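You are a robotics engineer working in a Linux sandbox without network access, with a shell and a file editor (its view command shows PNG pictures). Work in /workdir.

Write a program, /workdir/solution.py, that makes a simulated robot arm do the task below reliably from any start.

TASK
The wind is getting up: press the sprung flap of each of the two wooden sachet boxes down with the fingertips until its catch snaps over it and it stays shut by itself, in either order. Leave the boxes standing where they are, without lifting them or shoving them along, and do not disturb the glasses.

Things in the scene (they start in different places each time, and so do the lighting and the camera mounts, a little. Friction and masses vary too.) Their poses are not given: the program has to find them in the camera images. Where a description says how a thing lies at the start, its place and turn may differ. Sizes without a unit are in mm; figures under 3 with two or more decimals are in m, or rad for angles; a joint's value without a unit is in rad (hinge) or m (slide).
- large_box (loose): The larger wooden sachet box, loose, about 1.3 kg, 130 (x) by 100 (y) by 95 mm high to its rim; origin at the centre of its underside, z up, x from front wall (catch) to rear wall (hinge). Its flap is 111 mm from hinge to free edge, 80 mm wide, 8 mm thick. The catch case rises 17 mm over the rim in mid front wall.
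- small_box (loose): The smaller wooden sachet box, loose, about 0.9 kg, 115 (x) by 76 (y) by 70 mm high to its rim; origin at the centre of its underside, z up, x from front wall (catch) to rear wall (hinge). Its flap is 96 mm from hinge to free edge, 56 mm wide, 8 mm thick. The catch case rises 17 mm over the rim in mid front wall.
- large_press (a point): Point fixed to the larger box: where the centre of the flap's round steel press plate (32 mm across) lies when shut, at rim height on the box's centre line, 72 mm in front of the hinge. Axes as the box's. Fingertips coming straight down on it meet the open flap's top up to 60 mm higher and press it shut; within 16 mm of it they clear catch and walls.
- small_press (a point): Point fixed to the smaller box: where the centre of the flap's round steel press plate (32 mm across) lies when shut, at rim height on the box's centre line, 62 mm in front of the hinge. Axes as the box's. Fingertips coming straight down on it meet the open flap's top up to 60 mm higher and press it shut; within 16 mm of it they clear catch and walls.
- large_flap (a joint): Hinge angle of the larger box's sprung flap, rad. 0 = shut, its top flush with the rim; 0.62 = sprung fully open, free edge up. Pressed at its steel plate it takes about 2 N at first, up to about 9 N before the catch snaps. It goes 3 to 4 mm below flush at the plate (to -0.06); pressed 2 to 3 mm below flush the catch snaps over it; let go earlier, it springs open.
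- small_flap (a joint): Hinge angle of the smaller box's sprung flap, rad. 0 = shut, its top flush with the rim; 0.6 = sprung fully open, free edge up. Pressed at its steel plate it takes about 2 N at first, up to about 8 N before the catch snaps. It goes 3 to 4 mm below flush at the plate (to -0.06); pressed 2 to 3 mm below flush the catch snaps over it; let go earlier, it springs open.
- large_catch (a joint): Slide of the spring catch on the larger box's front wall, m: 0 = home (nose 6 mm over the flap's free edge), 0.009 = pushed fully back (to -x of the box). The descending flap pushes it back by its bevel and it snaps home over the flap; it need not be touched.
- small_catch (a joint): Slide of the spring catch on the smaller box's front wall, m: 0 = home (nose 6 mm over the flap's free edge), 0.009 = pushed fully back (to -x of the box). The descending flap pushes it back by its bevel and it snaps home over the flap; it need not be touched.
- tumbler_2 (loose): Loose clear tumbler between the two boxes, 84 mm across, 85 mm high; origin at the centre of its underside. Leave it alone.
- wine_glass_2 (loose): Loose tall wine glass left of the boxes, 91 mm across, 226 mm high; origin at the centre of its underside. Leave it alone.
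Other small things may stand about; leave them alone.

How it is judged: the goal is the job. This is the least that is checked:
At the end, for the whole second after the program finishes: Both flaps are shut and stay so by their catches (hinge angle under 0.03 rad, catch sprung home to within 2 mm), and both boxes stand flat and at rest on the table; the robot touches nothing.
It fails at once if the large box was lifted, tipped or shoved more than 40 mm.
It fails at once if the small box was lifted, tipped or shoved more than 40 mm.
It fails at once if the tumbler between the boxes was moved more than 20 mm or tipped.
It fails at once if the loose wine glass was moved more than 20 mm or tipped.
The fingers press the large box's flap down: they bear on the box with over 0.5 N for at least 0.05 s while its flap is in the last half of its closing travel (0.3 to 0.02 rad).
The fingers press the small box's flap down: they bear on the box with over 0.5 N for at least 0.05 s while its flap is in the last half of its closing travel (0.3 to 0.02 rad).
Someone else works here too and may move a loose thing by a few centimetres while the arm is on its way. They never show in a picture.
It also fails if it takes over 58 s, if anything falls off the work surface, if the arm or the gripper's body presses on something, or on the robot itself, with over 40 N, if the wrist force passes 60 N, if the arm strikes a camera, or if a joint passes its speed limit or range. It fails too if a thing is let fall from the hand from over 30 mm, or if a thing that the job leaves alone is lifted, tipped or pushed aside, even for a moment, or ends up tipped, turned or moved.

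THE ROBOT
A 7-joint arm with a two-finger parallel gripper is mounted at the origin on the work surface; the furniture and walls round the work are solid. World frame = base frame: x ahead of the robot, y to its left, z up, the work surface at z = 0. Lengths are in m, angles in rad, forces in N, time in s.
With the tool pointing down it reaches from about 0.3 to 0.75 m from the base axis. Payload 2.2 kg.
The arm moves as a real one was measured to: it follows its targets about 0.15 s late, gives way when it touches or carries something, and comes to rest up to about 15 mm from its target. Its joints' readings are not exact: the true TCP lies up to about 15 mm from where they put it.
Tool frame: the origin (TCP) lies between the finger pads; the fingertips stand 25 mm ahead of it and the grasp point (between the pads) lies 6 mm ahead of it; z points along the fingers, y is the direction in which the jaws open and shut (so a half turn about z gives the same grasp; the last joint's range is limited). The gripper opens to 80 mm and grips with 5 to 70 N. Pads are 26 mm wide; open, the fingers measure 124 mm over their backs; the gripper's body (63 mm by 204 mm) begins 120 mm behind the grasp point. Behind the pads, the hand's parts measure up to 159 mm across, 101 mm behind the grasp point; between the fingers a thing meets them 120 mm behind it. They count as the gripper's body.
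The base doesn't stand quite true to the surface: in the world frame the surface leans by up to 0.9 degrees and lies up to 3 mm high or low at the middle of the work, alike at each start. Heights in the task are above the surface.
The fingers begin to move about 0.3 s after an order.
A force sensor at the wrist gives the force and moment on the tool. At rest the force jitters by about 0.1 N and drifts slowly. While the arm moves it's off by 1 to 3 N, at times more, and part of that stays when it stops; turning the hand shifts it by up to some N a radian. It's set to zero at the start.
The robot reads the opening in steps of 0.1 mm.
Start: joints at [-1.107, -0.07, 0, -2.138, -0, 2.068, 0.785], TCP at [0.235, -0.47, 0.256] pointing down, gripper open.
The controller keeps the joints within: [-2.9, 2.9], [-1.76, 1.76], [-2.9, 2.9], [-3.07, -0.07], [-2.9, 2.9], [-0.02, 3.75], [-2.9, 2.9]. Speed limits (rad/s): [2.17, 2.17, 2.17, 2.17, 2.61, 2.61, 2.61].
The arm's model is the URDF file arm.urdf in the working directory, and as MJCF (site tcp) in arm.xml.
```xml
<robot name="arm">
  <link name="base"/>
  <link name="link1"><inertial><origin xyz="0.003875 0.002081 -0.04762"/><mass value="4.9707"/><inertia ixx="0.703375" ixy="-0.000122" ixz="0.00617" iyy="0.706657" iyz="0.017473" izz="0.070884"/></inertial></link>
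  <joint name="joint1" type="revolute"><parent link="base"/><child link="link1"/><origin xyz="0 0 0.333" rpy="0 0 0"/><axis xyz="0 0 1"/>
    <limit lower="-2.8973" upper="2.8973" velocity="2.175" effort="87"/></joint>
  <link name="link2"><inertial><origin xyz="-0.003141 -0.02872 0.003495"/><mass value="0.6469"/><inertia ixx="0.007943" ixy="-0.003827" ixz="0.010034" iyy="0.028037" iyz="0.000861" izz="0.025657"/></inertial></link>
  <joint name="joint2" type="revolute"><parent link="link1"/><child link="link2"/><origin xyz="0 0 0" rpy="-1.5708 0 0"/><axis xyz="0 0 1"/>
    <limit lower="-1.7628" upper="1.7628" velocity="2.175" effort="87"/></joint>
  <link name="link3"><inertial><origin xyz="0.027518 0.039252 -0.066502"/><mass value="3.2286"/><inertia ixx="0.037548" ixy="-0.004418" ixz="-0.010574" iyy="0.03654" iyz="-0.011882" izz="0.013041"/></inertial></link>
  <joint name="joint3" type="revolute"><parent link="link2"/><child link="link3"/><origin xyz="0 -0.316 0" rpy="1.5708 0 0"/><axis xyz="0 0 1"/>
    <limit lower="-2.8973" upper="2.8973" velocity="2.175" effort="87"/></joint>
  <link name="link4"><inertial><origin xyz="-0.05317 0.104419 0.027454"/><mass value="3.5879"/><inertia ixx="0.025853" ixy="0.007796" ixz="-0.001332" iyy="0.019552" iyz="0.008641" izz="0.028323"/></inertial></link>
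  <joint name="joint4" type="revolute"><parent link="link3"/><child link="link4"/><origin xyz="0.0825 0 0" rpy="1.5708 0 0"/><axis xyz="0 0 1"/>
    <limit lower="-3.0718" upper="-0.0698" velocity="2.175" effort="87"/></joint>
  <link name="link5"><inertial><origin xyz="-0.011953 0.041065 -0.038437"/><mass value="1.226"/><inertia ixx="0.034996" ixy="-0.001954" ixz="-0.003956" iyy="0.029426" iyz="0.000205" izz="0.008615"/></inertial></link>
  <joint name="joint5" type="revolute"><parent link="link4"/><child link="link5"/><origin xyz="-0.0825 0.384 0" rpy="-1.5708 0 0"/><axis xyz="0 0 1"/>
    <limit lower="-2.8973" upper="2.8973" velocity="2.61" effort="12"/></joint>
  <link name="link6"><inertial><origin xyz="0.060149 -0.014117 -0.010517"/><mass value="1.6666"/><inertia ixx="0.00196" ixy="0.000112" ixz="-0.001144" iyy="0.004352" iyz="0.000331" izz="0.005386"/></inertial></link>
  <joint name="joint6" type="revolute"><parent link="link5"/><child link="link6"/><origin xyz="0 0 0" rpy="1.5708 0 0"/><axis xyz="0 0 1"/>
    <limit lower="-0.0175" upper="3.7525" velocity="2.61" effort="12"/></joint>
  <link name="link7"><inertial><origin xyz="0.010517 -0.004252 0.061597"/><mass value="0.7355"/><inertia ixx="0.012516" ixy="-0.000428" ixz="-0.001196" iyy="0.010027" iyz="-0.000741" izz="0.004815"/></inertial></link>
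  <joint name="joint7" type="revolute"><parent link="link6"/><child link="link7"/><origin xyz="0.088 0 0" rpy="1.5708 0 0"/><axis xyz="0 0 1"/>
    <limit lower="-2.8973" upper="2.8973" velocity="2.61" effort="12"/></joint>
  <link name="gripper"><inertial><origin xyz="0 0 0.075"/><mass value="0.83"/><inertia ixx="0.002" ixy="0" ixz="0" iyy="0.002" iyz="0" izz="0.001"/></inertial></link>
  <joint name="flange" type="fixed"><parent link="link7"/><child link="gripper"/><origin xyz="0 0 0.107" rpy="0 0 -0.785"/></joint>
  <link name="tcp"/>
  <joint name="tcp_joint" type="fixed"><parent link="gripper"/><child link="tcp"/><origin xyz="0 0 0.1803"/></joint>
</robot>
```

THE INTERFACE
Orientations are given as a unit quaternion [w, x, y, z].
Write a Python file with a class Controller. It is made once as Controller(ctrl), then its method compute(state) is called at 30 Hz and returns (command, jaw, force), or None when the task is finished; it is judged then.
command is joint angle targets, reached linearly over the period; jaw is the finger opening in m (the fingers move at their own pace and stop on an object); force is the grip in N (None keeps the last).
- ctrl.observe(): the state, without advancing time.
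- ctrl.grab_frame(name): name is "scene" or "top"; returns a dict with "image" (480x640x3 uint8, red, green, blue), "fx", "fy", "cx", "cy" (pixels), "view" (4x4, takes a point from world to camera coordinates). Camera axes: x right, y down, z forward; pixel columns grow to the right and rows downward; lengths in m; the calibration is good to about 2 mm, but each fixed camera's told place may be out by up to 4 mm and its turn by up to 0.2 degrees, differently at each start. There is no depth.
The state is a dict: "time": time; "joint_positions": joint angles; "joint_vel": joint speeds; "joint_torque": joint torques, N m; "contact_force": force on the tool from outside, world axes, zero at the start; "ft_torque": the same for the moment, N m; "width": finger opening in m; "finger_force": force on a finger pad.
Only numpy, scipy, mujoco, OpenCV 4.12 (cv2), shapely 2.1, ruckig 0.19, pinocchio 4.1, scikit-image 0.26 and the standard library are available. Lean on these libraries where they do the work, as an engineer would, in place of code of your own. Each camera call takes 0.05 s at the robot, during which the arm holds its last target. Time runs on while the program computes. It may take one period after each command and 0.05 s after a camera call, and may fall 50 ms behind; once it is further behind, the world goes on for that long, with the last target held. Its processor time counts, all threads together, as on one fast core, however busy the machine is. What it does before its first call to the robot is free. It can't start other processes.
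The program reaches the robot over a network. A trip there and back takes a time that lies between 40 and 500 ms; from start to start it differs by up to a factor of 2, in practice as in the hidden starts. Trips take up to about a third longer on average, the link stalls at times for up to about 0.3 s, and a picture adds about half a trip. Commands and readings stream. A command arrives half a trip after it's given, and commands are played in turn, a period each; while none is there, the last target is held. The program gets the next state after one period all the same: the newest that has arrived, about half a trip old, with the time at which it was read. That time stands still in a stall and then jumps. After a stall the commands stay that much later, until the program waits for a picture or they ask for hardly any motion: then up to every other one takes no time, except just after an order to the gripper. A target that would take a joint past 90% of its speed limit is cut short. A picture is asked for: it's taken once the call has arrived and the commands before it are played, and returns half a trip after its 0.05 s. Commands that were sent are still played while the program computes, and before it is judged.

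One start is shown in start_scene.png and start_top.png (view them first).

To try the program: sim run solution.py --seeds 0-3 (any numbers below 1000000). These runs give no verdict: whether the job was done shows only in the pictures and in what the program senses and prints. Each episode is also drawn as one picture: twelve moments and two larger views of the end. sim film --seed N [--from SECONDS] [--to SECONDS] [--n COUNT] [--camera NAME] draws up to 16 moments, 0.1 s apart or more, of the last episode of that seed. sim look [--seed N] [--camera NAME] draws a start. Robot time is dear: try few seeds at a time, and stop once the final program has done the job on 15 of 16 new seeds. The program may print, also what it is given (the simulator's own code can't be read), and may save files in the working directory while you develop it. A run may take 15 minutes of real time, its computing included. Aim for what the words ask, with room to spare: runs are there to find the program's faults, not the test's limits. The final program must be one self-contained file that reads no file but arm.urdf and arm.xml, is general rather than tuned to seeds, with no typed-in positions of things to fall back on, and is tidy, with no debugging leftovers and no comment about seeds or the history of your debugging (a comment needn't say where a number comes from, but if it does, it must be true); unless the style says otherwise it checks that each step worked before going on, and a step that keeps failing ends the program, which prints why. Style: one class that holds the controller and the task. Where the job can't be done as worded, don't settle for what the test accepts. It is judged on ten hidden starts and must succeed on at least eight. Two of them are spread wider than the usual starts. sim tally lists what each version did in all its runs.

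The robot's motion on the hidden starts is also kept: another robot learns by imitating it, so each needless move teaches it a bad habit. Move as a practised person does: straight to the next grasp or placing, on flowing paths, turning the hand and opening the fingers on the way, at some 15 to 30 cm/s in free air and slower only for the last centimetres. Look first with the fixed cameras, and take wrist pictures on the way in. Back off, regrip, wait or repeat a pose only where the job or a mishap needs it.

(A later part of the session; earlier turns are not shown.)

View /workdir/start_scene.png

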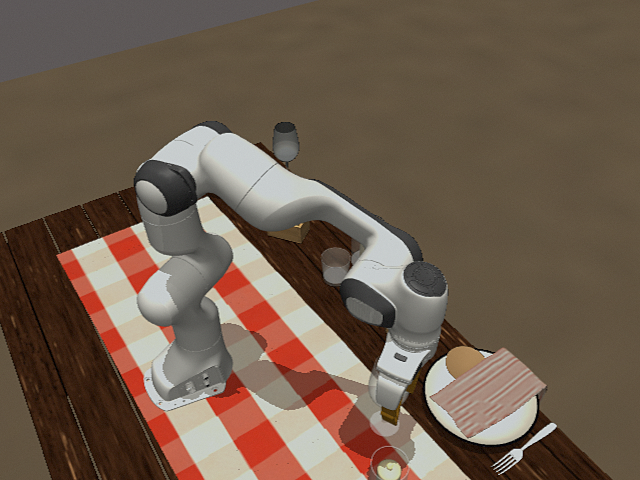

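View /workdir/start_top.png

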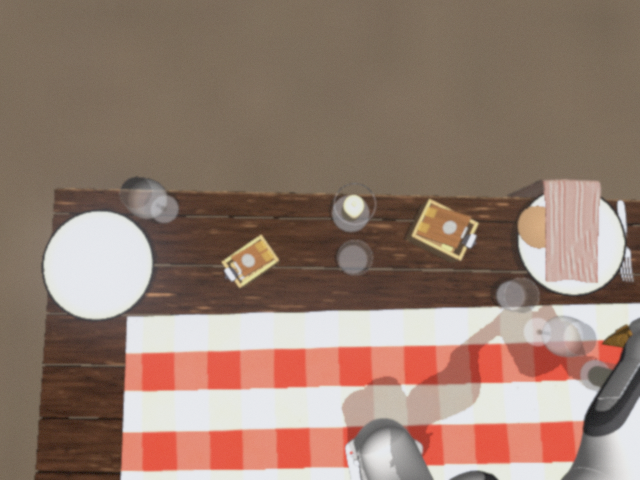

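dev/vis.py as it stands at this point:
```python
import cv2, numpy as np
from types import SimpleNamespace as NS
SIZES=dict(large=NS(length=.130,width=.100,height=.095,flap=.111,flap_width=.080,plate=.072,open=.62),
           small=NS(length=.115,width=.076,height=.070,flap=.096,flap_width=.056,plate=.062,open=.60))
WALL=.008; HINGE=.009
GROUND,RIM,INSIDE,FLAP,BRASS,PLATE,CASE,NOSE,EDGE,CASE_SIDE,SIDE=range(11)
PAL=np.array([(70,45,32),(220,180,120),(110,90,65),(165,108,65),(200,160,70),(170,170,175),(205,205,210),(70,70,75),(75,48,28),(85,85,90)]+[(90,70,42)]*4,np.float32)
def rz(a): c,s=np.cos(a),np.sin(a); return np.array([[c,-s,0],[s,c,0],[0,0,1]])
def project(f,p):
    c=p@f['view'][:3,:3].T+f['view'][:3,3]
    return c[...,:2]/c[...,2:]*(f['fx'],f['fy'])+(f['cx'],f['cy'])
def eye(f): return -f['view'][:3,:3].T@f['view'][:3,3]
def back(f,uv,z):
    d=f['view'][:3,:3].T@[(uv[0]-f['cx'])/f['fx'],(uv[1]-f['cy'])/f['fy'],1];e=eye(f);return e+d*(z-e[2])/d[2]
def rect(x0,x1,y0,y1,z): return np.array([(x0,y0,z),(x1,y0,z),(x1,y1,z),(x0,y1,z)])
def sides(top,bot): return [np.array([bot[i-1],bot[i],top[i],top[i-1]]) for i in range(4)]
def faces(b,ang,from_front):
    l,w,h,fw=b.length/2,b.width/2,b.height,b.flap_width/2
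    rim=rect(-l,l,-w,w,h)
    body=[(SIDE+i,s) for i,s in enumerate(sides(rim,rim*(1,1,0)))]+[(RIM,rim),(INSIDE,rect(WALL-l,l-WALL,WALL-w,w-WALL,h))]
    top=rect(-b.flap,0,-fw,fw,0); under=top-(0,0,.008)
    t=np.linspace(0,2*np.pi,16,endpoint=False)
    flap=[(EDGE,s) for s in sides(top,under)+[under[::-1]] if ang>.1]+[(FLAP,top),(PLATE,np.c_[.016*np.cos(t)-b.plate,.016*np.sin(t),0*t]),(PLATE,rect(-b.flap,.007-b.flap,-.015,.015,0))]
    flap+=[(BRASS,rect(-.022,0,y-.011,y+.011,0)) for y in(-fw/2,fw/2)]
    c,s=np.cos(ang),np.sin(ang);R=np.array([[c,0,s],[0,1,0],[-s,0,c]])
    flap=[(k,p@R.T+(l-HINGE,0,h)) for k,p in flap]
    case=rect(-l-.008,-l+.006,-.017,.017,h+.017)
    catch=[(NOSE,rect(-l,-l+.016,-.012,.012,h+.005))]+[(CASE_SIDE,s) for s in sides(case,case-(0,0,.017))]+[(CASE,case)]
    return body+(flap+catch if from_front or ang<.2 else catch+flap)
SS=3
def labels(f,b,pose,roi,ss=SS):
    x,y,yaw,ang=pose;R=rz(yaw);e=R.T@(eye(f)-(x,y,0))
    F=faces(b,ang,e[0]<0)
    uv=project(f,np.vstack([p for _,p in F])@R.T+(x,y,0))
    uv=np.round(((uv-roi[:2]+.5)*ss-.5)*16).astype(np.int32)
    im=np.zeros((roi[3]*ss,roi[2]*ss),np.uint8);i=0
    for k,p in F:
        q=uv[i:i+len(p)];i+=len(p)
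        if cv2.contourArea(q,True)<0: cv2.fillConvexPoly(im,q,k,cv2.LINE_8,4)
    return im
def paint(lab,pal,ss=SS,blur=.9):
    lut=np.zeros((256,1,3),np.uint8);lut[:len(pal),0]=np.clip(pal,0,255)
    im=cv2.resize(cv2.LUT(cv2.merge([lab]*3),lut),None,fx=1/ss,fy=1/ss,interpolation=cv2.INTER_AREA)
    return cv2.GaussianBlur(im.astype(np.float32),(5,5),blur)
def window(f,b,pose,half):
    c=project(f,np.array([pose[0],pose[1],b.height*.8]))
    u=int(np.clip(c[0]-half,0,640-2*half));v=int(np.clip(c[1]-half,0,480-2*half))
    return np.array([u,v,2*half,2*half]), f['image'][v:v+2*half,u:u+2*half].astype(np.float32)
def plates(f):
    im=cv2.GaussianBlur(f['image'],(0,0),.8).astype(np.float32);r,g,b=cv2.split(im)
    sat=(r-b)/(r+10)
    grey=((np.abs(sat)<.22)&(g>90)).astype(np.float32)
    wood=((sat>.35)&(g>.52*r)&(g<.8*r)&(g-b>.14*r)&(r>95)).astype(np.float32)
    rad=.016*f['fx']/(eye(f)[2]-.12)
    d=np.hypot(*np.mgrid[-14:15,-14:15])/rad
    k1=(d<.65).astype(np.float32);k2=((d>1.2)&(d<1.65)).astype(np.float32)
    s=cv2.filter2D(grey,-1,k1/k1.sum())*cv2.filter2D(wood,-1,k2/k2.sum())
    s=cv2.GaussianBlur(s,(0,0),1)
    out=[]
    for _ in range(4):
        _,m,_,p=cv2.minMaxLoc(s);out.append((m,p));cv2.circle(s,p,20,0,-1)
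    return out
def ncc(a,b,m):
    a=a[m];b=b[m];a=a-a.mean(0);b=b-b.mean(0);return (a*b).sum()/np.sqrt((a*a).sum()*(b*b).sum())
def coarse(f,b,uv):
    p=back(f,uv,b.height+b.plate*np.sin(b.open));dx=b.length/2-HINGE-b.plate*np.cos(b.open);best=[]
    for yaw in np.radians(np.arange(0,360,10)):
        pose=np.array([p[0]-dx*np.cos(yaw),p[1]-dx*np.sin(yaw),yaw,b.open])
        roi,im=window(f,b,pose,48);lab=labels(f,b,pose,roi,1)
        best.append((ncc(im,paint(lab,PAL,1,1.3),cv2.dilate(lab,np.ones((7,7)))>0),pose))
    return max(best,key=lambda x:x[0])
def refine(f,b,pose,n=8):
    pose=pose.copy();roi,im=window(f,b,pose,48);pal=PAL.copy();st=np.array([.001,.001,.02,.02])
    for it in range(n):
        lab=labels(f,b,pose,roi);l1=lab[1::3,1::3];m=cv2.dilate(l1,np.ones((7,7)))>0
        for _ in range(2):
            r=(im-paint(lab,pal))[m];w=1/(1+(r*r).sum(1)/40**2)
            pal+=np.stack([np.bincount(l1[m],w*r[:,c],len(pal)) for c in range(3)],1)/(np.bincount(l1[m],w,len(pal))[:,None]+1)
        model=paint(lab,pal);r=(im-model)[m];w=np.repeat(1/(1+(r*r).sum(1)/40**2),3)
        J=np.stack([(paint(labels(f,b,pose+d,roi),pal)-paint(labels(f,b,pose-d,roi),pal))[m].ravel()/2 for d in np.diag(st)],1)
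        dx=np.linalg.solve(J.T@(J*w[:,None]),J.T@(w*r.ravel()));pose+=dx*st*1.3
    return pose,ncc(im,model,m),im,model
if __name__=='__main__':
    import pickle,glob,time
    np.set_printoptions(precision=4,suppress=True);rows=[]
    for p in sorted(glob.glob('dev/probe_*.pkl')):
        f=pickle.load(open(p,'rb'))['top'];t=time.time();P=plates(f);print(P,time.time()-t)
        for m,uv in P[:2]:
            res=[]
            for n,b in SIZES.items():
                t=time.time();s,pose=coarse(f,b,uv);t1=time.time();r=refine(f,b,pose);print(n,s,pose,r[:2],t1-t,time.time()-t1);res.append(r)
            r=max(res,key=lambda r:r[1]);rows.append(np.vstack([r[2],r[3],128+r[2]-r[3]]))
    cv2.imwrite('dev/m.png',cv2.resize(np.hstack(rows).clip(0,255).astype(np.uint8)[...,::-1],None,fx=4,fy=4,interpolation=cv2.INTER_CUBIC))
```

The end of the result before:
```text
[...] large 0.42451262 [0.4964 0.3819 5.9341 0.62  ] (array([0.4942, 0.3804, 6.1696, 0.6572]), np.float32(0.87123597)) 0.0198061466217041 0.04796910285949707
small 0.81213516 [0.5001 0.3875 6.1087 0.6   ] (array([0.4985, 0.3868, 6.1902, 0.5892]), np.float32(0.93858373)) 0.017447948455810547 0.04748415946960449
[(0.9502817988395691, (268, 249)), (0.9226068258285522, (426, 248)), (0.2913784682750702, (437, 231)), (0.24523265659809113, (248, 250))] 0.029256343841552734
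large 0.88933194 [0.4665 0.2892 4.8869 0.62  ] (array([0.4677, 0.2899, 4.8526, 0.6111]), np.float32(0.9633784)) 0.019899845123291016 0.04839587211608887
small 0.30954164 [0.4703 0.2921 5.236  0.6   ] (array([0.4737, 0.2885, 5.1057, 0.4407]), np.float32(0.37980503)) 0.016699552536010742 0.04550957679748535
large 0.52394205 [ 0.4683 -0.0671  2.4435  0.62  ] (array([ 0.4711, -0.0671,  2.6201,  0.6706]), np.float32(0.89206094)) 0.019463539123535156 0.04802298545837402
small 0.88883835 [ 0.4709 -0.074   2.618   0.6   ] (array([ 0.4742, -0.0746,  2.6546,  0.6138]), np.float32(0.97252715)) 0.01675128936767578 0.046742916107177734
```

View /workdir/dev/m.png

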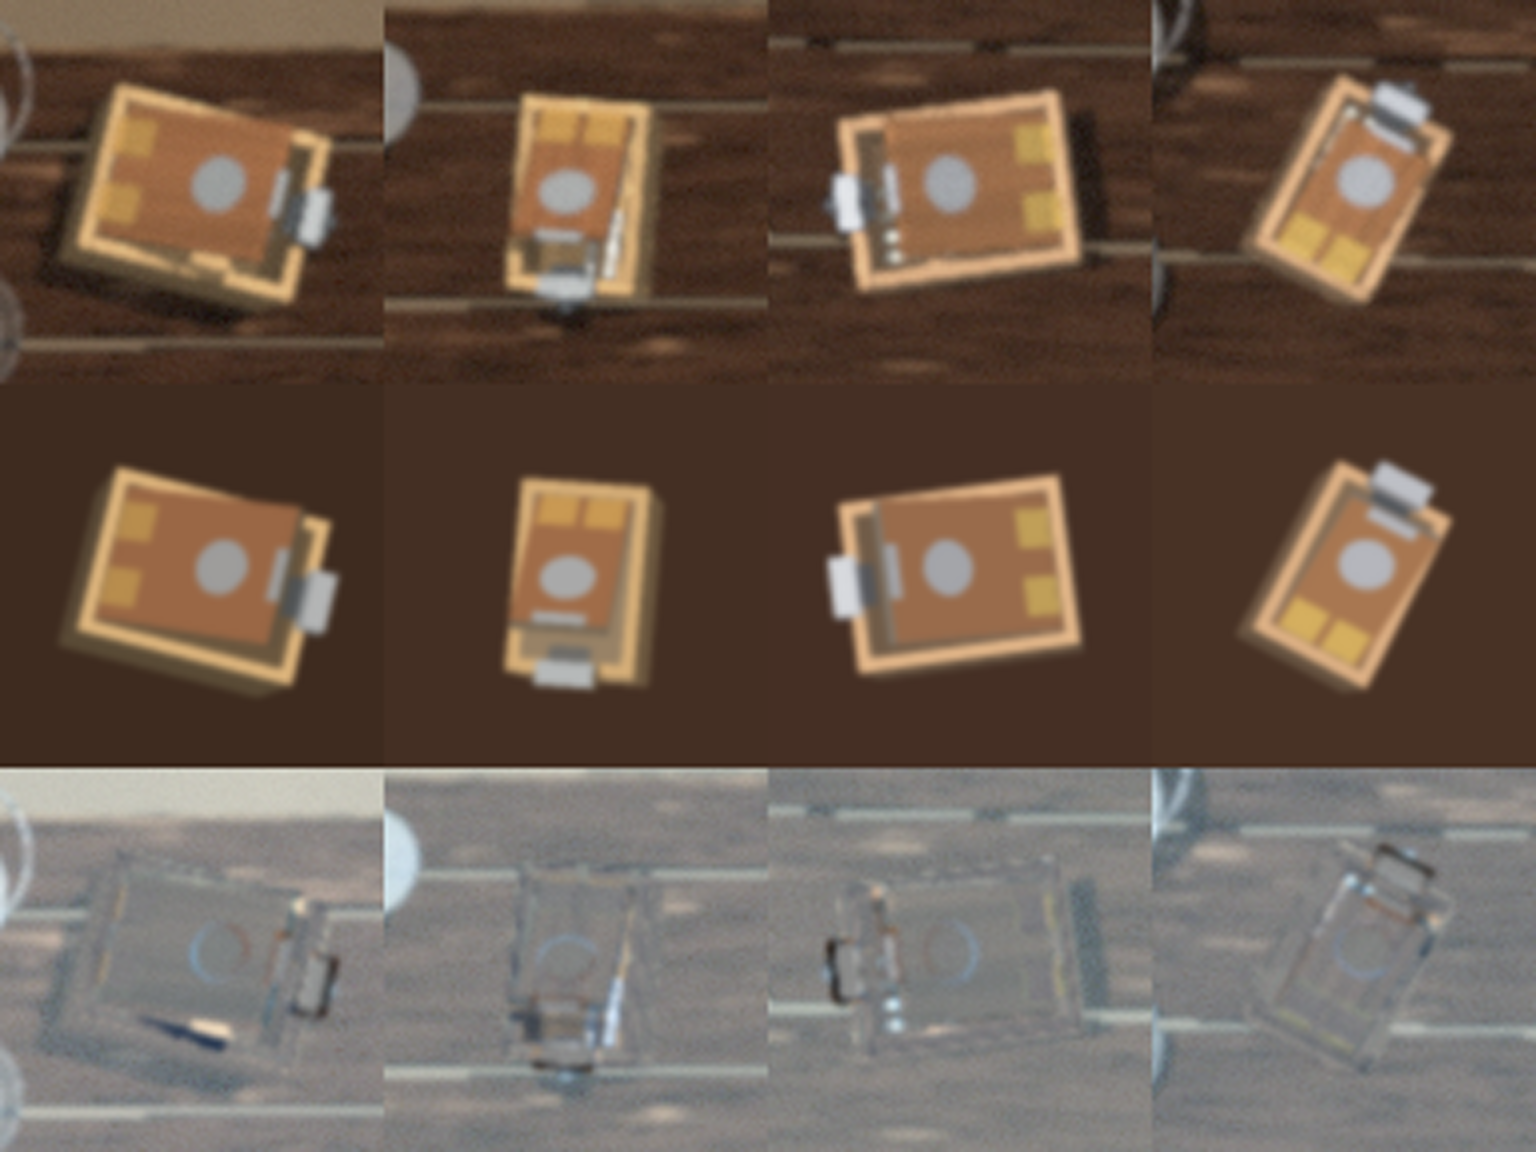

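```bash
cd /workdir; python3 - <<'E'
s=open('dev/vis.py').read()
s=s.replace("HINGE=.009","HINGE=.010").replace("(k,p@R.T+(l-HINGE,0,h))","(k,(p+(0,0,.004))@R.T+(l-HINGE,0,h-.004))").replace("rect(-l-.008,-l+.006,-.017,.017,h+.017)","rect(-l-.006,-l+.006,-.0155,.0155,h+.017)")
open('dev/vis.py','w').write(s)
s=s[:s.index("if __name__")]+'''
import mujoco,pickle,time
from scipy.spatial.transform import Rotation as Rot
class Controller:
    def __init__(s,c):
        s.c=c;s.m=mujoco.MjModel.from_xml_path('arm.xml');s.d=mujoco.MjData(s.m);s.g=s.run();s.log=[];s.pics=[];s.jaw=.08
    def fk(s,q):
        s.d.qpos[:]=q;mujoco.mj_kinematics(s.m,s.d);mujoco.mj_comPos(s.m,s.d);R=s.d.site_xmat[0].reshape(3,3).copy();return s.d.site_xpos[0]+.025*R[:,2],R
    def ik(s,p,yaw):
        s.p=np.array(p);s.yaw=yaw;Rt=rz(yaw)@np.diag([1,-1,-1])
        for _ in range(3):
            x,R=s.fk(s.q);J=np.zeros((6,7));mujoco.mj_jac(s.m,s.d,J[:3],J[3:],x,s.m.site_bodyid[0]);J[:,2]=0
            s.q=s.q+np.linalg.pinv(J)@np.r_[p-x,Rot.from_matrix(Rt@R.T).as_rotvec()]
    def compute(s,st):
        s.st=st
        try: next(s.g)
        except StopIteration:
            pickle.dump((s.log,s.pics,s.boxes),open('dev/ex_%d.pkl'%int(abs(s.boxes[0][1][0])*1e4),'wb'));return None
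        s.log.append(np.r_[st['time'],s.p,s.fk(st['joint_positions'])[0],st['contact_force'],st['width'],s.q,st['joint_positions'],st['ft_torque']])
        return s.q,s.jaw,20
    def mv(s,p,yaw,T):
        p0,y0=s.p,s.yaw;n=int(T*30)
        for i in range(1,n+1):
            u=i/n;u=u**3*(10-15*u+6*u*u);s.ik(p0+(np.array(p)-p0)*u,y0+(yaw-y0)*u);yield
    def pic(s,tag):
        F={n:s.c.grab_frame(n) for n in('scene','top')};s.pics.append((tag,F,s.fk(s.c.observe()['joint_positions'])));return F
    def run(s):
        s.q=np.array(s.st['joint_positions']);s.p,R=s.fk(s.q);s.yaw=np.arctan2(R[1,0],R[0,0])
        F=s.pic('start');f=F['top'];B=[]
        for m,uv in plates(f)[:2]:
            (sc,pose),n=max(((coarse(f,b,uv),n) for n,b in SIZES.items()),key=lambda r:r[0][0]);B.append((n,refine(f,SIZES[n],pose)[0]))
        B.sort(key=lambda b:b[1][1]);s.boxes=B;print(B);s.jaw=0
        for n,pose in B:
            b=SIZES[n];P=np.r_[pose[:2],0]+rz(pose[2])@[b.length/2-HINGE-b.plate,0,b.height]
            d=P-eye(F['scene']);yaw=np.arctan2(d[1],d[0])
            yield from s.mv([*s.p[:2],.30],s.yaw,.8)
            yield from s.mv([*P[:2],.30],yaw,2.2)
            yield from s.mv(P+[0,0,.10],yaw,.9)
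            yield from s.mv(s.p,yaw,.6)
            s.pic('hover')
            yield
            f0=s.st['contact_force'].copy()
            while s.st['contact_force'][2]-f0[2]<16 and s.p[2]>P[2]-.05:
                s.ik(s.p-[0,0,(.06 if s.p[2]>P[2]+.02 else .02)/30],yaw);yield
            yield from s.mv(s.p,yaw,.3)
            s.pic('down')
            yield from s.mv(P+[0,0,.10],yaw,1.2)
            yield from s.mv(s.p,yaw,.2)
            s.pic('up')
'''
open('dev/explore.py','w').write(s)
E
sim run dev/explore.py --seeds 0-1; ls dev
```

```text
seed 0: ran (22.51 s, 0.2 s of it while the program computed)
  peaks (forces smoothed over 0.04 s; joint_speed as a share of its limit): {'wrist_N': 17.56, 'joint_speed': 0.4}
  printed:
    [('small', array([ 0.47442326, -0.07487324,  2.65587283,  0.58347277])), ('large', array([0.46769761, 0.29004504, 4.85240568, 0.58838498]))]
seed 1: ran (23.15 s, 0.21 s of it while the program computed)
  peaks (forces smoothed over 0.04 s; joint_speed as a share of its limit): {'wrist_N': 21.22, 'joint_speed': 0.4}
  printed:
    [('large', array([ 0.51576439, -0.06926704,  1.29858668,  0.61069799])), ('small', array([0.4982982 , 0.3868426 , 6.19188254, 0.57511777]))]
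seed 0 drawn, picture: /workdir/pics/film_4_0.png
seed 1 drawn, picture: /workdir/pics/film_4_1.png
2 run
ex_4744.pkl
ex_5157.pkl
explore.py
m.png
probe.py
probe_546505836.pkl
probe_68681169.pkl
vis.py
z.png
```

```bash
cd /workdir; cat > dev/show.py <<'E'
import pickle,glob,sys;sys.path.insert(0,'dev')
from vis import *
np.set_printoptions(precision=1,suppress=True,linewidth=150)
rows=[]
for p in sorted(glob.glob('dev/ex_*.pkl')):
    log,pics,B=pickle.load(open(p,'rb'));L=np.array(log)
    for k,(n,pose) in enumerate(B):
        row=[]
        for tag,F,(x,R) in pics[1+3*k:4+3*k]:
            f=F['scene'];c=project(f,np.r_[pose[:2],.14]).astype(int)-50
            im=cv2.resize(f['image'][c[1]:c[1]+100,c[0]:c[0]+100,::-1],None,fx=4,fy=4,interpolation=cv2.INTER_CUBIC)
            cv2.circle(im,tuple(((project(f,x)-c+.5)*4).astype(int)),2,(0,255,0),-1);row.append(im)
        rows.append(np.hstack(row))
    if '4744' in p:
      for l in L[::4]:
        if l[3]<.2: print('%.2f'%l[0],l[1:4]*1e3,(l[4:7]-l[1:4])*1e3,'z %.1f'%(l[6]*1e3),l[7:10])
cv2.imwrite('dev/m.png',np.vstack(rows))
E
python3 dev/show.py
```

View /workdir/dev/m.png

```text
4.17 [487.2 -81.6 190.6] [-4.2 -0.2 79.1] z 269.7 [-2.  -3.   1.6]
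4.31 [487.2 -81.6 173.3] [-4.8  0.  55.8] z 229.2 [-1.8 -1.7 -0.4]
4.44 [487.2 -81.6 170. ] [-5.3  0.2 22.8] z 192.8 [-1.9 -2.  -1.3]
4.57 [487.2 -81.6 170. ] [-4.8  0.2  1.5] z 171.5 [-1.6 -1.6 -2. ]
4.69 [487.2 -81.6 170. ] [-3.3  0.  -4.4] z 165.6 [-2.  -2.  -0.8]
4.84 [487.2 -81.6 170. ] [-2.2 -0.1 -3.7] z 166.3 [-2.  -1.7  0. ]
4.97 [487.2 -81.6 170. ] [-2.1 -0.1 -3.7] z 166.3 [-2.  -1.8 -0.2]
5.50 [487.2 -81.6 168. ] [-2.1 -0.1 -1.7] z 166.3 [-2.1 -1.8 -0.2]
5.63 [487.2 -81.6 160. ] [-2.1 -0.1  6.3] z 166.3 [-2.  -1.8 -0. ]
5.77 [487.2 -81.6 152. ] [-2.2 -0.1 14.1] z 166.1 [-1.7 -1.8  0.3]
5.90 [487.2 -81.6 144. ] [-3.3  0.1 18.3] z 162.3 [-1.9 -2.4  0.8]
6.03 [487.2 -81.6 136. ] [-4.4  0.3 19. ] z 155.0 [-2.  -1.4  0.5]
6.15 [487.2 -81.6 128. ] [-4.5  0.3 18.7] z 146.7 [-2.  -1.6  0.2]
6.30 [487.2 -81.6 120. ] [-4.1  0.3 17.3] z 137.3 [-2.4 -2.1  0.1]
6.43 [487.2 -81.6 112. ] [-4.   0.3 17.4] z 129.4 [-2.2 -1.8 -0.2]
6.57 [487.2 -81.6 104. ] [-4.   0.4 17.9] z 121.9 [-2.4 -2.2 -0.1]
6.70 [487.2 -81.6  96. ] [-3.6  0.4 19. ] z 115.0 [-1.4 -1.6  2.6]
6.82 [487.2 -81.6  89.3] [-3.   0.3 20.4] z 109.7 [-1.9 -1.9  2.7]
6.97 [487.2 -81.6  86.7] [-2.5  0.3 15. ] z 101.7 [-1.8 -2.   3.4]
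7.10 [487.2 -81.6  84. ] [-1.6  0.1 10.5] z 94.5 [-1.4 -1.9  3.6]
7.22 [487.2 -81.6  81.3] [-0.6 -0.3  9.3] z 90.7 [-1.2 -2.2  3.5]
7.37 [487.2 -81.6  78.7] [-0.2 -0.5 10.1] z 88.8 [-1.2 -2.5  3.7]
7.50 [487.2 -81.6  76. ] [ 0.1 -0.6 11. ] z 87.0 [-1.  -2.7  4.1]
7.63 [487.2 -81.6  73.3] [ 0.4 -0.7 12.7] z 86.1 [-2.  -2.4  7.7]
7.77 [487.2 -81.6  70.7] [ 0.4 -0.7 15. ] z 85.7 [-1.9 -2.3  8.7]
7.90 [487.2 -81.6  68. ] [ 0.6 -0.7 16.4] z 84.4 [-2.2 -2.2 10.5]
8.03 [487.2 -81.6  65.3] [ 0.7 -0.8 17.9] z 83.3 [-2.6 -2.5 11.8]
8.17 [487.2 -81.6  62.7] [ 0.9 -0.9 17. ] z 79.6 [-1.  -2.9  4.3]
8.29 [487.2 -81.6  61.3] [ 1.5 -1.  12.9] z 74.3 [-6.4 -1.5 20.8]
8.43 [487.2 -81.6  61.3] [ 1.5 -1.  13.5] z 74.8 [-4.4 -2.4 14.8]
8.57 [487.2 -81.6  61.4] [ 1.5 -1.  13.5] z 74.8 [-4.  -2.3 14.9]
9.12 [487.2 -81.6  63.7] [ 1.5 -1.  11.1] z 74.8 [-4.1 -2.4 14.8]
9.26 [487.2 -81.6  72.6] [ 1.5 -1.   2.2] z 74.8 [-4.2 -2.4 14.9]
9.37 [487.2 -81.6  88.8] [  1.5  -0.9 -14. ] z 74.8 [-4.1 -2.4 14.7]
9.53 [487.2 -81.6 110. ] [  2.   -1.1 -34.2] z 75.8 [-4.8 -2.   5.3]
9.63 [487.2 -81.6 132.3] [  3.1  -1.1 -53.8] z 78.6 [-3.5 -1.9  3.4]
9.78 [487.2 -81.6 151.5] [  6.3  -1.2 -60.4] z 91.1 [-2.1 -1.6 -1.3]
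9.93 [487.2 -81.6 164.2] [  9.   -1.6 -49.4] z 114.8 [-1.8 -1.4 -1. ]
10.06 [487.2 -81.6 169.4] [  8.8  -1.8 -29.8] z 139.6 [-1.5 -0.8  0.5]
10.18 [487.2 -81.6 170. ] [  7.1  -1.5 -14.2] z 155.8 [-2.1 -1.2  0.6]
10.32 [487.2 -81.6 170. ] [ 5.3 -1.3 -4.4] z 165.6 [-1.8 -1.7  0.7]
10.83 [487.2 -81.6 172.1] [ 4.3 -1.1 -5.7] z 166.4 [-1.9 -1.7 -0.1]
10.98 [487.2 -81.6 189.8] [  4.3  -1.1 -23.4] z 166.4 [-1.8 -1.6 -0.1]
14.58 [465.3 306.9 195.4] [-2.7 -2.8 27.6] z 223.0 [-1.3 -2.  -1.5]
14.72 [465.3 306.9 195. ] [-2.5 -2.6  4.6] z 199.6 [-1.9 -2.6 -1.3]
14.82 [465.3 306.9 195. ] [-2.1 -2.2 -3.3] z 191.7 [-2.1 -2.  -0.9]
14.98 [465.3 306.9 195. ] [-1.1 -1.5 -3.6] z 191.4 [-1.9 -2.  -0. ]
15.09 [465.3 306.9 195. ] [-0.9 -1.4 -3.5] z 191.5 [-1.9 -2.   0.2]
15.25 [465.3 306.9 195. ] [-0.9 -1.4 -3.5] z 191.5 [-1.9 -2.1  0.2]
15.78 [465.3 306.9 189. ] [-0.9 -1.4  2.5] z 191.5 [-1.8 -2.1  0.1]
15.91 [465.3 306.9 181. ] [-0.9 -1.4 10.5] z 191.5 [-1.9 -2.   0.1]
16.04 [465.3 306.9 173. ] [-1.3 -1.6 16.7] z 189.7 [-1.4 -2.4  0.8]
16.18 [465.3 306.9 165. ] [-2.6 -2.5 17.8] z 182.8 [-1.9 -2.2  0.4]
16.32 [465.3 306.9 157. ] [-3.  -2.7 16.5] z 173.5 [-1.8 -2.1  0.1]
16.40 [465.3 306.9 149. ] [-2.9 -2.6 19.3] z 168.3 [-2.4 -2.5  0.2]
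16.56 [465.3 306.9 141. ] [-2.7 -2.4 17.9] z 158.9 [-2.  -2.2 -0. ]
16.72 [465.3 306.9 133. ] [-2.2 -2.1 20.1] z 153.1 [-2.1 -1.7  2.1]
16.84 [465.3 306.9 125. ] [-2.1 -2.  23.4] z 148.4 [-1.3 -2.   2.7]
16.97 [465.3 306.9 117. ] [-2.1 -1.9 24. ] z 141.0 [-2.1 -2.3  2.7]
17.12 [465.3 306.9 113. ] [-2.  -1.5 18.5] z 131.5 [-1.9 -1.4  3.5]
17.25 [465.3 306.9 110.3] [-1.9 -0.9 13.5] z 123.8 [-2.2 -1.5  3.4]
17.37 [465.3 306.9 107.7] [-1.7 -0.4 10.3] z 118.0 [-2.2 -1.3  2.9]
17.51 [465.3 306.9 105. ] [-1.6  0.1  9.6] z 114.6 [-2.5 -1.2  3. ]
17.64 [465.3 306.9 102.3] [-1.7  0.4 10.8] z 113.1 [-2.4 -0.7  3.2]
17.77 [465.3 306.9  99.7] [-1.7  0.5 11.3] z 111.0 [-2.6 -0.4  3.6]
17.89 [465.3 306.9  97. ] [-1.6  0.6 11.6] z 108.6 [-2.2 -0.   3.7]
18.03 [465.3 306.9  94.3] [-1.6  0.9 13. ] z 107.3 [-2.9 -1.3  7.3]
18.18 [465.3 306.9  91.7] [-1.6  0.9 15.1] z 106.7 [-3.2 -1.   7.9]
18.30 [465.3 306.9  89. ] [-1.6  1.1 16.5] z 105.5 [-3.1 -1.   9.3]
18.38 [465.3 306.9  86.3] [-1.6  1.2 18.3] z 104.7 [-3.6 -0.9 10.5]
18.56 [465.3 306.9  83.7] [-1.7  1.4 18.2] z 101.8 [-3.2  0.2  6.4]
18.72 [465.3 306.9  81.7] [-1.5  1.7 12.2] z 93.8 [-4.7 -1.5 17.2]
18.84 [465.3 306.9  81.7] [-1.5  1.7 12.7] z 94.4 [-5.  -1.4 11.9]
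18.98 [465.3 306.9  81.7] [-1.5  1.7 12.6] z 94.3 [-4.3 -1.2 12.4]
19.47 [465.3 306.9  83. ] [-1.5  1.7 11.3] z 94.3 [-4.3 -1.2 12.5]
19.61 [465.3 306.9  90.3] [-1.5  1.7  4. ] z 94.3 [-4.2 -1.1 12.5]
19.76 [465.3 306.9 105.5] [ -1.5   1.7 -11.1] z 94.3 [-4.2 -1.1 12.4]
19.89 [465.3 306.9 126.6] [ -1.2   1.9 -31.3] z 95.3 [-4.5 -1.8  4.6]
20.02 [465.3 306.9 150. ] [  0.8   2.6 -49.7] z 100.4 [-4.3 -3.1  2.3]
20.16 [465.3 306.9 171.2] [  5.9   4.2 -54.9] z 116.4 [-1.6 -3.2 -0.8]
20.28 [465.3 306.9 186.3] [  7.8   5.  -47. ] z 139.4 [-1.7 -2.3  0.3]
20.43 [465.3 306.9 193.7] [  7.3   4.5 -27.6] z 166.1 [-1.7 -1.7  0.7]
20.53 [465.3 306.9 195. ] [  6.1   3.6 -14. ] z 181.0 [-2.  -2.3  1. ]
20.68 [465.3 306.9 195. ] [ 4.9  2.8 -4.6] z 190.4 [-1.6 -2.   0.3]
```

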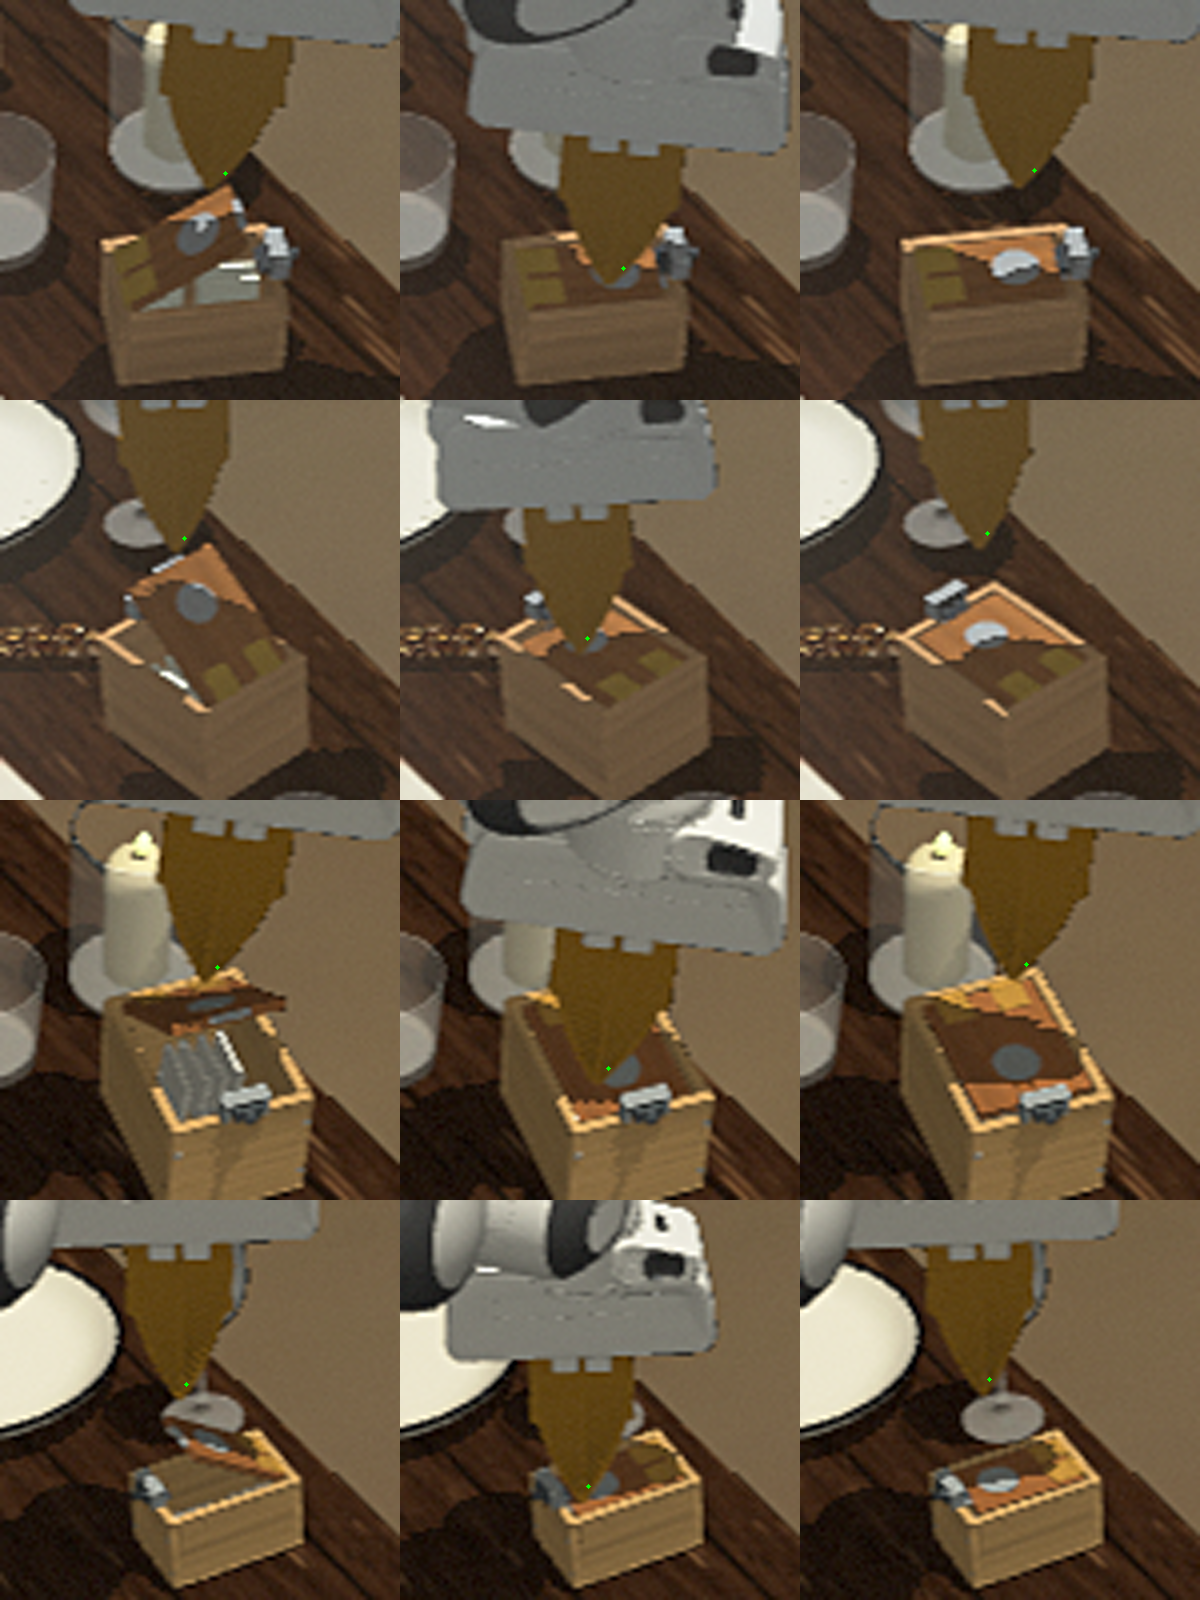

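```bash
cd /workdir; cat > dev/show2.py <<'E'
import pickle,glob,sys;sys.path.insert(0,'dev')
from vis import *
np.set_printoptions(precision=1,suppress=True,linewidth=150)
def feat(im):
    l=np.log(im.astype(np.float32)+6);return np.dstack([l[...,0]-l[...,1],l[...,1]-l[...,2],l.mean(2)])
def rectify(f,x,a,up):
    g=np.mgrid[.14:-.03:-.0004,-.07:.07:.0004];P=x+g[0][...,None]*up+g[1][...,None]*a
    uv=project(f,P).astype(np.float32);im=cv2.remap(f['image'],uv[...,0],uv[...,1],cv2.INTER_CUBIC)[...,::-1].copy()
    im=cv2.convertScaleAbs(im,alpha=1.6)
    im[::25,::5]=255;im[::5,::25]=255;cv2.circle(im,(175,350),3,(0,255,0),-1);return im
rows=[];r2=[]
for p in sorted(glob.glob('dev/ex_*.pkl')):
    log,pics,B=pickle.load(open(p,'rb'));L=np.array(log)
    _,F,(x,R)=pics[0];row=[rectify(F['scene'],x+R[:,1]*.04,R[:,0],-R[:,2]),rectify(F['top'],x-R[:,1]*.04,R[:,0],-R[:,2])]
    for i in(3,6):
        _,F,(x,R)=pics[i];row.append(rectify(F['scene'],x,R[:,1],-R[:,2]))
    rows.append(np.hstack(row))
    for k in (0,1):
        f=pics[1+3*k][1]['scene'];c=project(f,np.r_[B[k][1][:2],.13]).astype(int)-50
        t=feat(f['image'][c[1]:c[1]+100,c[0]:c[0]+100]);r2.append(cv2.resize(np.dstack([255-t[...,1]*300,t[...,1]*250,t[...,0]*500]).clip(0,255).astype(np.uint8),(row[0].shape[1],)*2))
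    if '5157' in p:
      for l in L[::6]:
        if l[3]<.2: print('%.2f'%l[0],l[1:4]*1e3,(l[4:7]-l[1:4])*1e3,'z %.1f'%(l[6]*1e3),l[7:10])
cv2.imwrite('dev/m.png',np.vstack(rows+[np.hstack(r2)]))
E
python3 dev/show2.py
```

View /workdir/dev/m.png

```text
4.38 [511.2 -85.6 195.4] [-4.3  0.2 31.5] z 226.9 [0.1 2.3 0.2]
4.58 [511.2 -85.6 195. ] [-3.9  0.3  0.9] z 195.9 [ 0.6  1.7 -0.7]
4.78 [511.2 -85.6 195. ] [-2.4  0.  -3.3] z 191.7 [0.1 2.  0.3]
4.96 [511.2 -85.6 195. ] [-2.   0.  -3.2] z 191.8 [-0.1  1.9  0.2]
5.58 [511.2 -85.6 189. ] [-2.   0.   2.8] z 191.8 [-0.1  1.9  0.3]
5.78 [511.2 -85.6 177. ] [-2.1  0.  14.7] z 191.7 [0.2 1.9 0.6]
5.96 [511.2 -85.6 165. ] [-3.6  0.3 20.2] z 185.2 [-0.6  1.8 -0. ]
6.18 [511.2 -85.6 153. ] [-4.3  0.4 17.2] z 170.2 [-0.   1.9  0.1]
6.38 [511.2 -85.6 141. ] [-3.6  0.4 17.5] z 158.5 [-0.4  2.   1.8]
6.58 [511.2 -85.6 129. ] [-3.2  0.4 20.6] z 149.6 [-0.4  2.1  2.9]
6.78 [511.2 -85.6 117. ] [-3.1  0.3 21.3] z 138.3 [-0.6  1.7  2.9]
6.99 [511.2 -85.6 111.7] [-3.  -0.2 14.7] z 126.4 [-0.2  0.8  3.6]
7.17 [511.2 -85.6 107.7] [-3.  -0.8  9.4] z 117.1 [-1.   0.6  3.3]
7.38 [511.2 -85.6 103.7] [-3.1 -1.3  9.9] z 113.6 [-1.  -0.2  4.2]
7.58 [511.2 -85.6  99.7] [-3.1 -1.6 12.8] z 112.5 [-1.9  0.2  7.8]
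7.79 [511.2 -85.6  95.7] [-3.1 -1.7 15.2] z 110.9 [-2.  -0.4 10. ]
7.97 [511.2 -85.6  91.7] [-3.1 -2.  17.5] z 109.2 [-2.2 -0.4 12. ]
8.17 [511.2 -85.6  87.7] [-3.2 -2.1 16. ] z 103.7 [-0.2 -0.9  5. ]
8.38 [511.2 -85.6  87. ] [-2.6 -2.6 12.7] z 99.7 [-3.7  0.1 13.5]
9.02 [511.2 -85.6  87.2] [-2.7 -2.6 12.5] z 99.7 [-3.6 -0.  13.7]
9.22 [511.2 -85.6  95.3] [-2.7 -2.5  4.5] z 99.7 [-3.6 -0.  13.7]
9.43 [511.2 -85.6 119.2] [ -2.6  -2.6 -19.3] z 99.9 [-3.7  0.  12.1]
9.62 [511.2 -85.6 152.2] [ -0.5  -2.5 -48.2] z 104.0 [-3.3  1.1  3.6]
9.82 [511.2 -85.6 180.4] [  7.7  -1.4 -52.8] z 127.6 [1.1 1.8 0.2]
10.02 [511.2 -85.6 193.8] [  8.3  -1.5 -30.9] z 162.9 [0.1 2.4 0.2]
10.22 [511.2 -85.6 195. ] [ 6.1 -1.2 -8.5] z 186.5 [0.2 1.2 1.2]
10.82 [511.2 -85.6 195.5] [ 4.6 -1.  -4.2] z 191.3 [0.2 2.  0.1]
14.43 [483.9 388.2 184.8] [-2.1 -1.9 77.6] z 262.4 [-0.1  1.9  1.4]
14.63 [483.9 388.2 170.1] [-2.5 -1.9 31.3] z 201.3 [-0.   2.5 -0.9]
14.83 [483.9 388.2 170. ] [-2.2 -1.5 -3. ] z 167.0 [-0.1  2.1 -1.5]
15.03 [483.9 388.2 170. ] [-0.9 -0.4 -4.6] z 165.4 [-0.1  1.6  0.1]
15.22 [483.9 388.2 170. ] [-0.7 -0.3 -4.1] z 165.9 [-0.3  1.8  0. ]
15.89 [483.9 388.2 162. ] [-0.7 -0.3  3.9] z 165.9 [-0.3  1.8 -0.1]
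16.08 [483.9 388.2 150. ] [-0.9 -0.4 15.5] z 165.5 [-0.2  1.6  0.3]
16.28 [483.9 388.2 138. ] [-2.7 -1.9 18.4] z 156.4 [-0.3  2.2 -0. ]
16.47 [483.9 388.2 126. ] [-3.  -2.1 18. ] z 144.0 [-0.4  2.  -0.6]
16.68 [483.9 388.2 114. ] [-2.8 -1.8 17. ] z 131.0 [-0.1  1.9  0.6]
16.88 [483.9 388.2 102. ] [-3.9 -1.8 18.8] z 120.8 [-1.4  2.   2.8]
17.08 [483.9 388.2  90. ] [-4.2 -1.7 20.5] z 110.5 [-1.   1.7  2.3]
17.28 [483.9 388.2  86. ] [-3.2 -1.7 11.5] z 97.5 [-0.5  1.7  2.4]
17.49 [483.9 388.2  82. ] [-3.2 -1.6  6.7] z 88.7 [-0.9  1.8  2.6]
17.68 [483.9 388.2  78. ] [-3.4 -1.6  8.7] z 86.7 [-1.6  2.1  3. ]
17.89 [483.9 388.2  74. ] [-3.8 -1.5  9.7] z 83.7 [-2.   2.1  6.1]
18.08 [483.9 388.2  70. ] [-4.  -1.5 13.2] z 83.2 [-1.9  1.8  7. ]
18.28 [483.9 388.2  66. ] [-4.3 -1.5 14.9] z 80.9 [-2.5  1.6  9.2]
18.48 [483.9 388.2  62. ] [-4.6 -1.5 16.1] z 78.1 [-2.5  2.3  6.3]
18.69 [483.9 388.2  58. ] [-4.7 -1.3 10.4] z 68.4 [-4.9 -0.4 15.4]
18.88 [483.9 388.2  54. ] [-4.8 -1.2 15. ] z 69.0 [-3.4  0.5 10.6]
19.09 [483.9 388.2  50. ] [-4.9 -1.3 18.7] z 68.7 [-3.2  0.5 13.1]
19.28 [483.9 388.2  46.7] [-4.9 -1.3 21.6] z 68.3 [-3.7  0.4 16.2]
19.48 [483.9 388.2  46.7] [-4.9 -1.3 21.2] z 67.9 [-4.2 -0.1 19.6]
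20.08 [483.9 388.2  48.1] [-4.9 -1.3 19.7] z 67.8 [-4.5 -0.1 20.7]
20.27 [483.9 388.2  63.3] [-4.9 -1.3  4.5] z 67.8 [-4.5  0.  20.7]
20.48 [483.9 388.2  95.6] [ -4.6  -1.1 -27. ] z 68.6 [-5.3 -0.7 13.8]
20.69 [483.9 388.2 133.2] [ -1.5   0.9 -57.9] z 75.3 [-2.6  0.4  1.9]
20.88 [483.9 388.2 160.6] [  7.    6.4 -54.5] z 106.1 [-1.   0.7 -0.5]
21.07 [483.9 388.2 169.8] [  6.6   5.8 -25.2] z 144.6 [-0.8  1.4  1.3]
21.29 [483.9 388.2 170. ] [ 4.3  3.9 -4.2] z 165.8 [-0.2  2.2  0.8]
```

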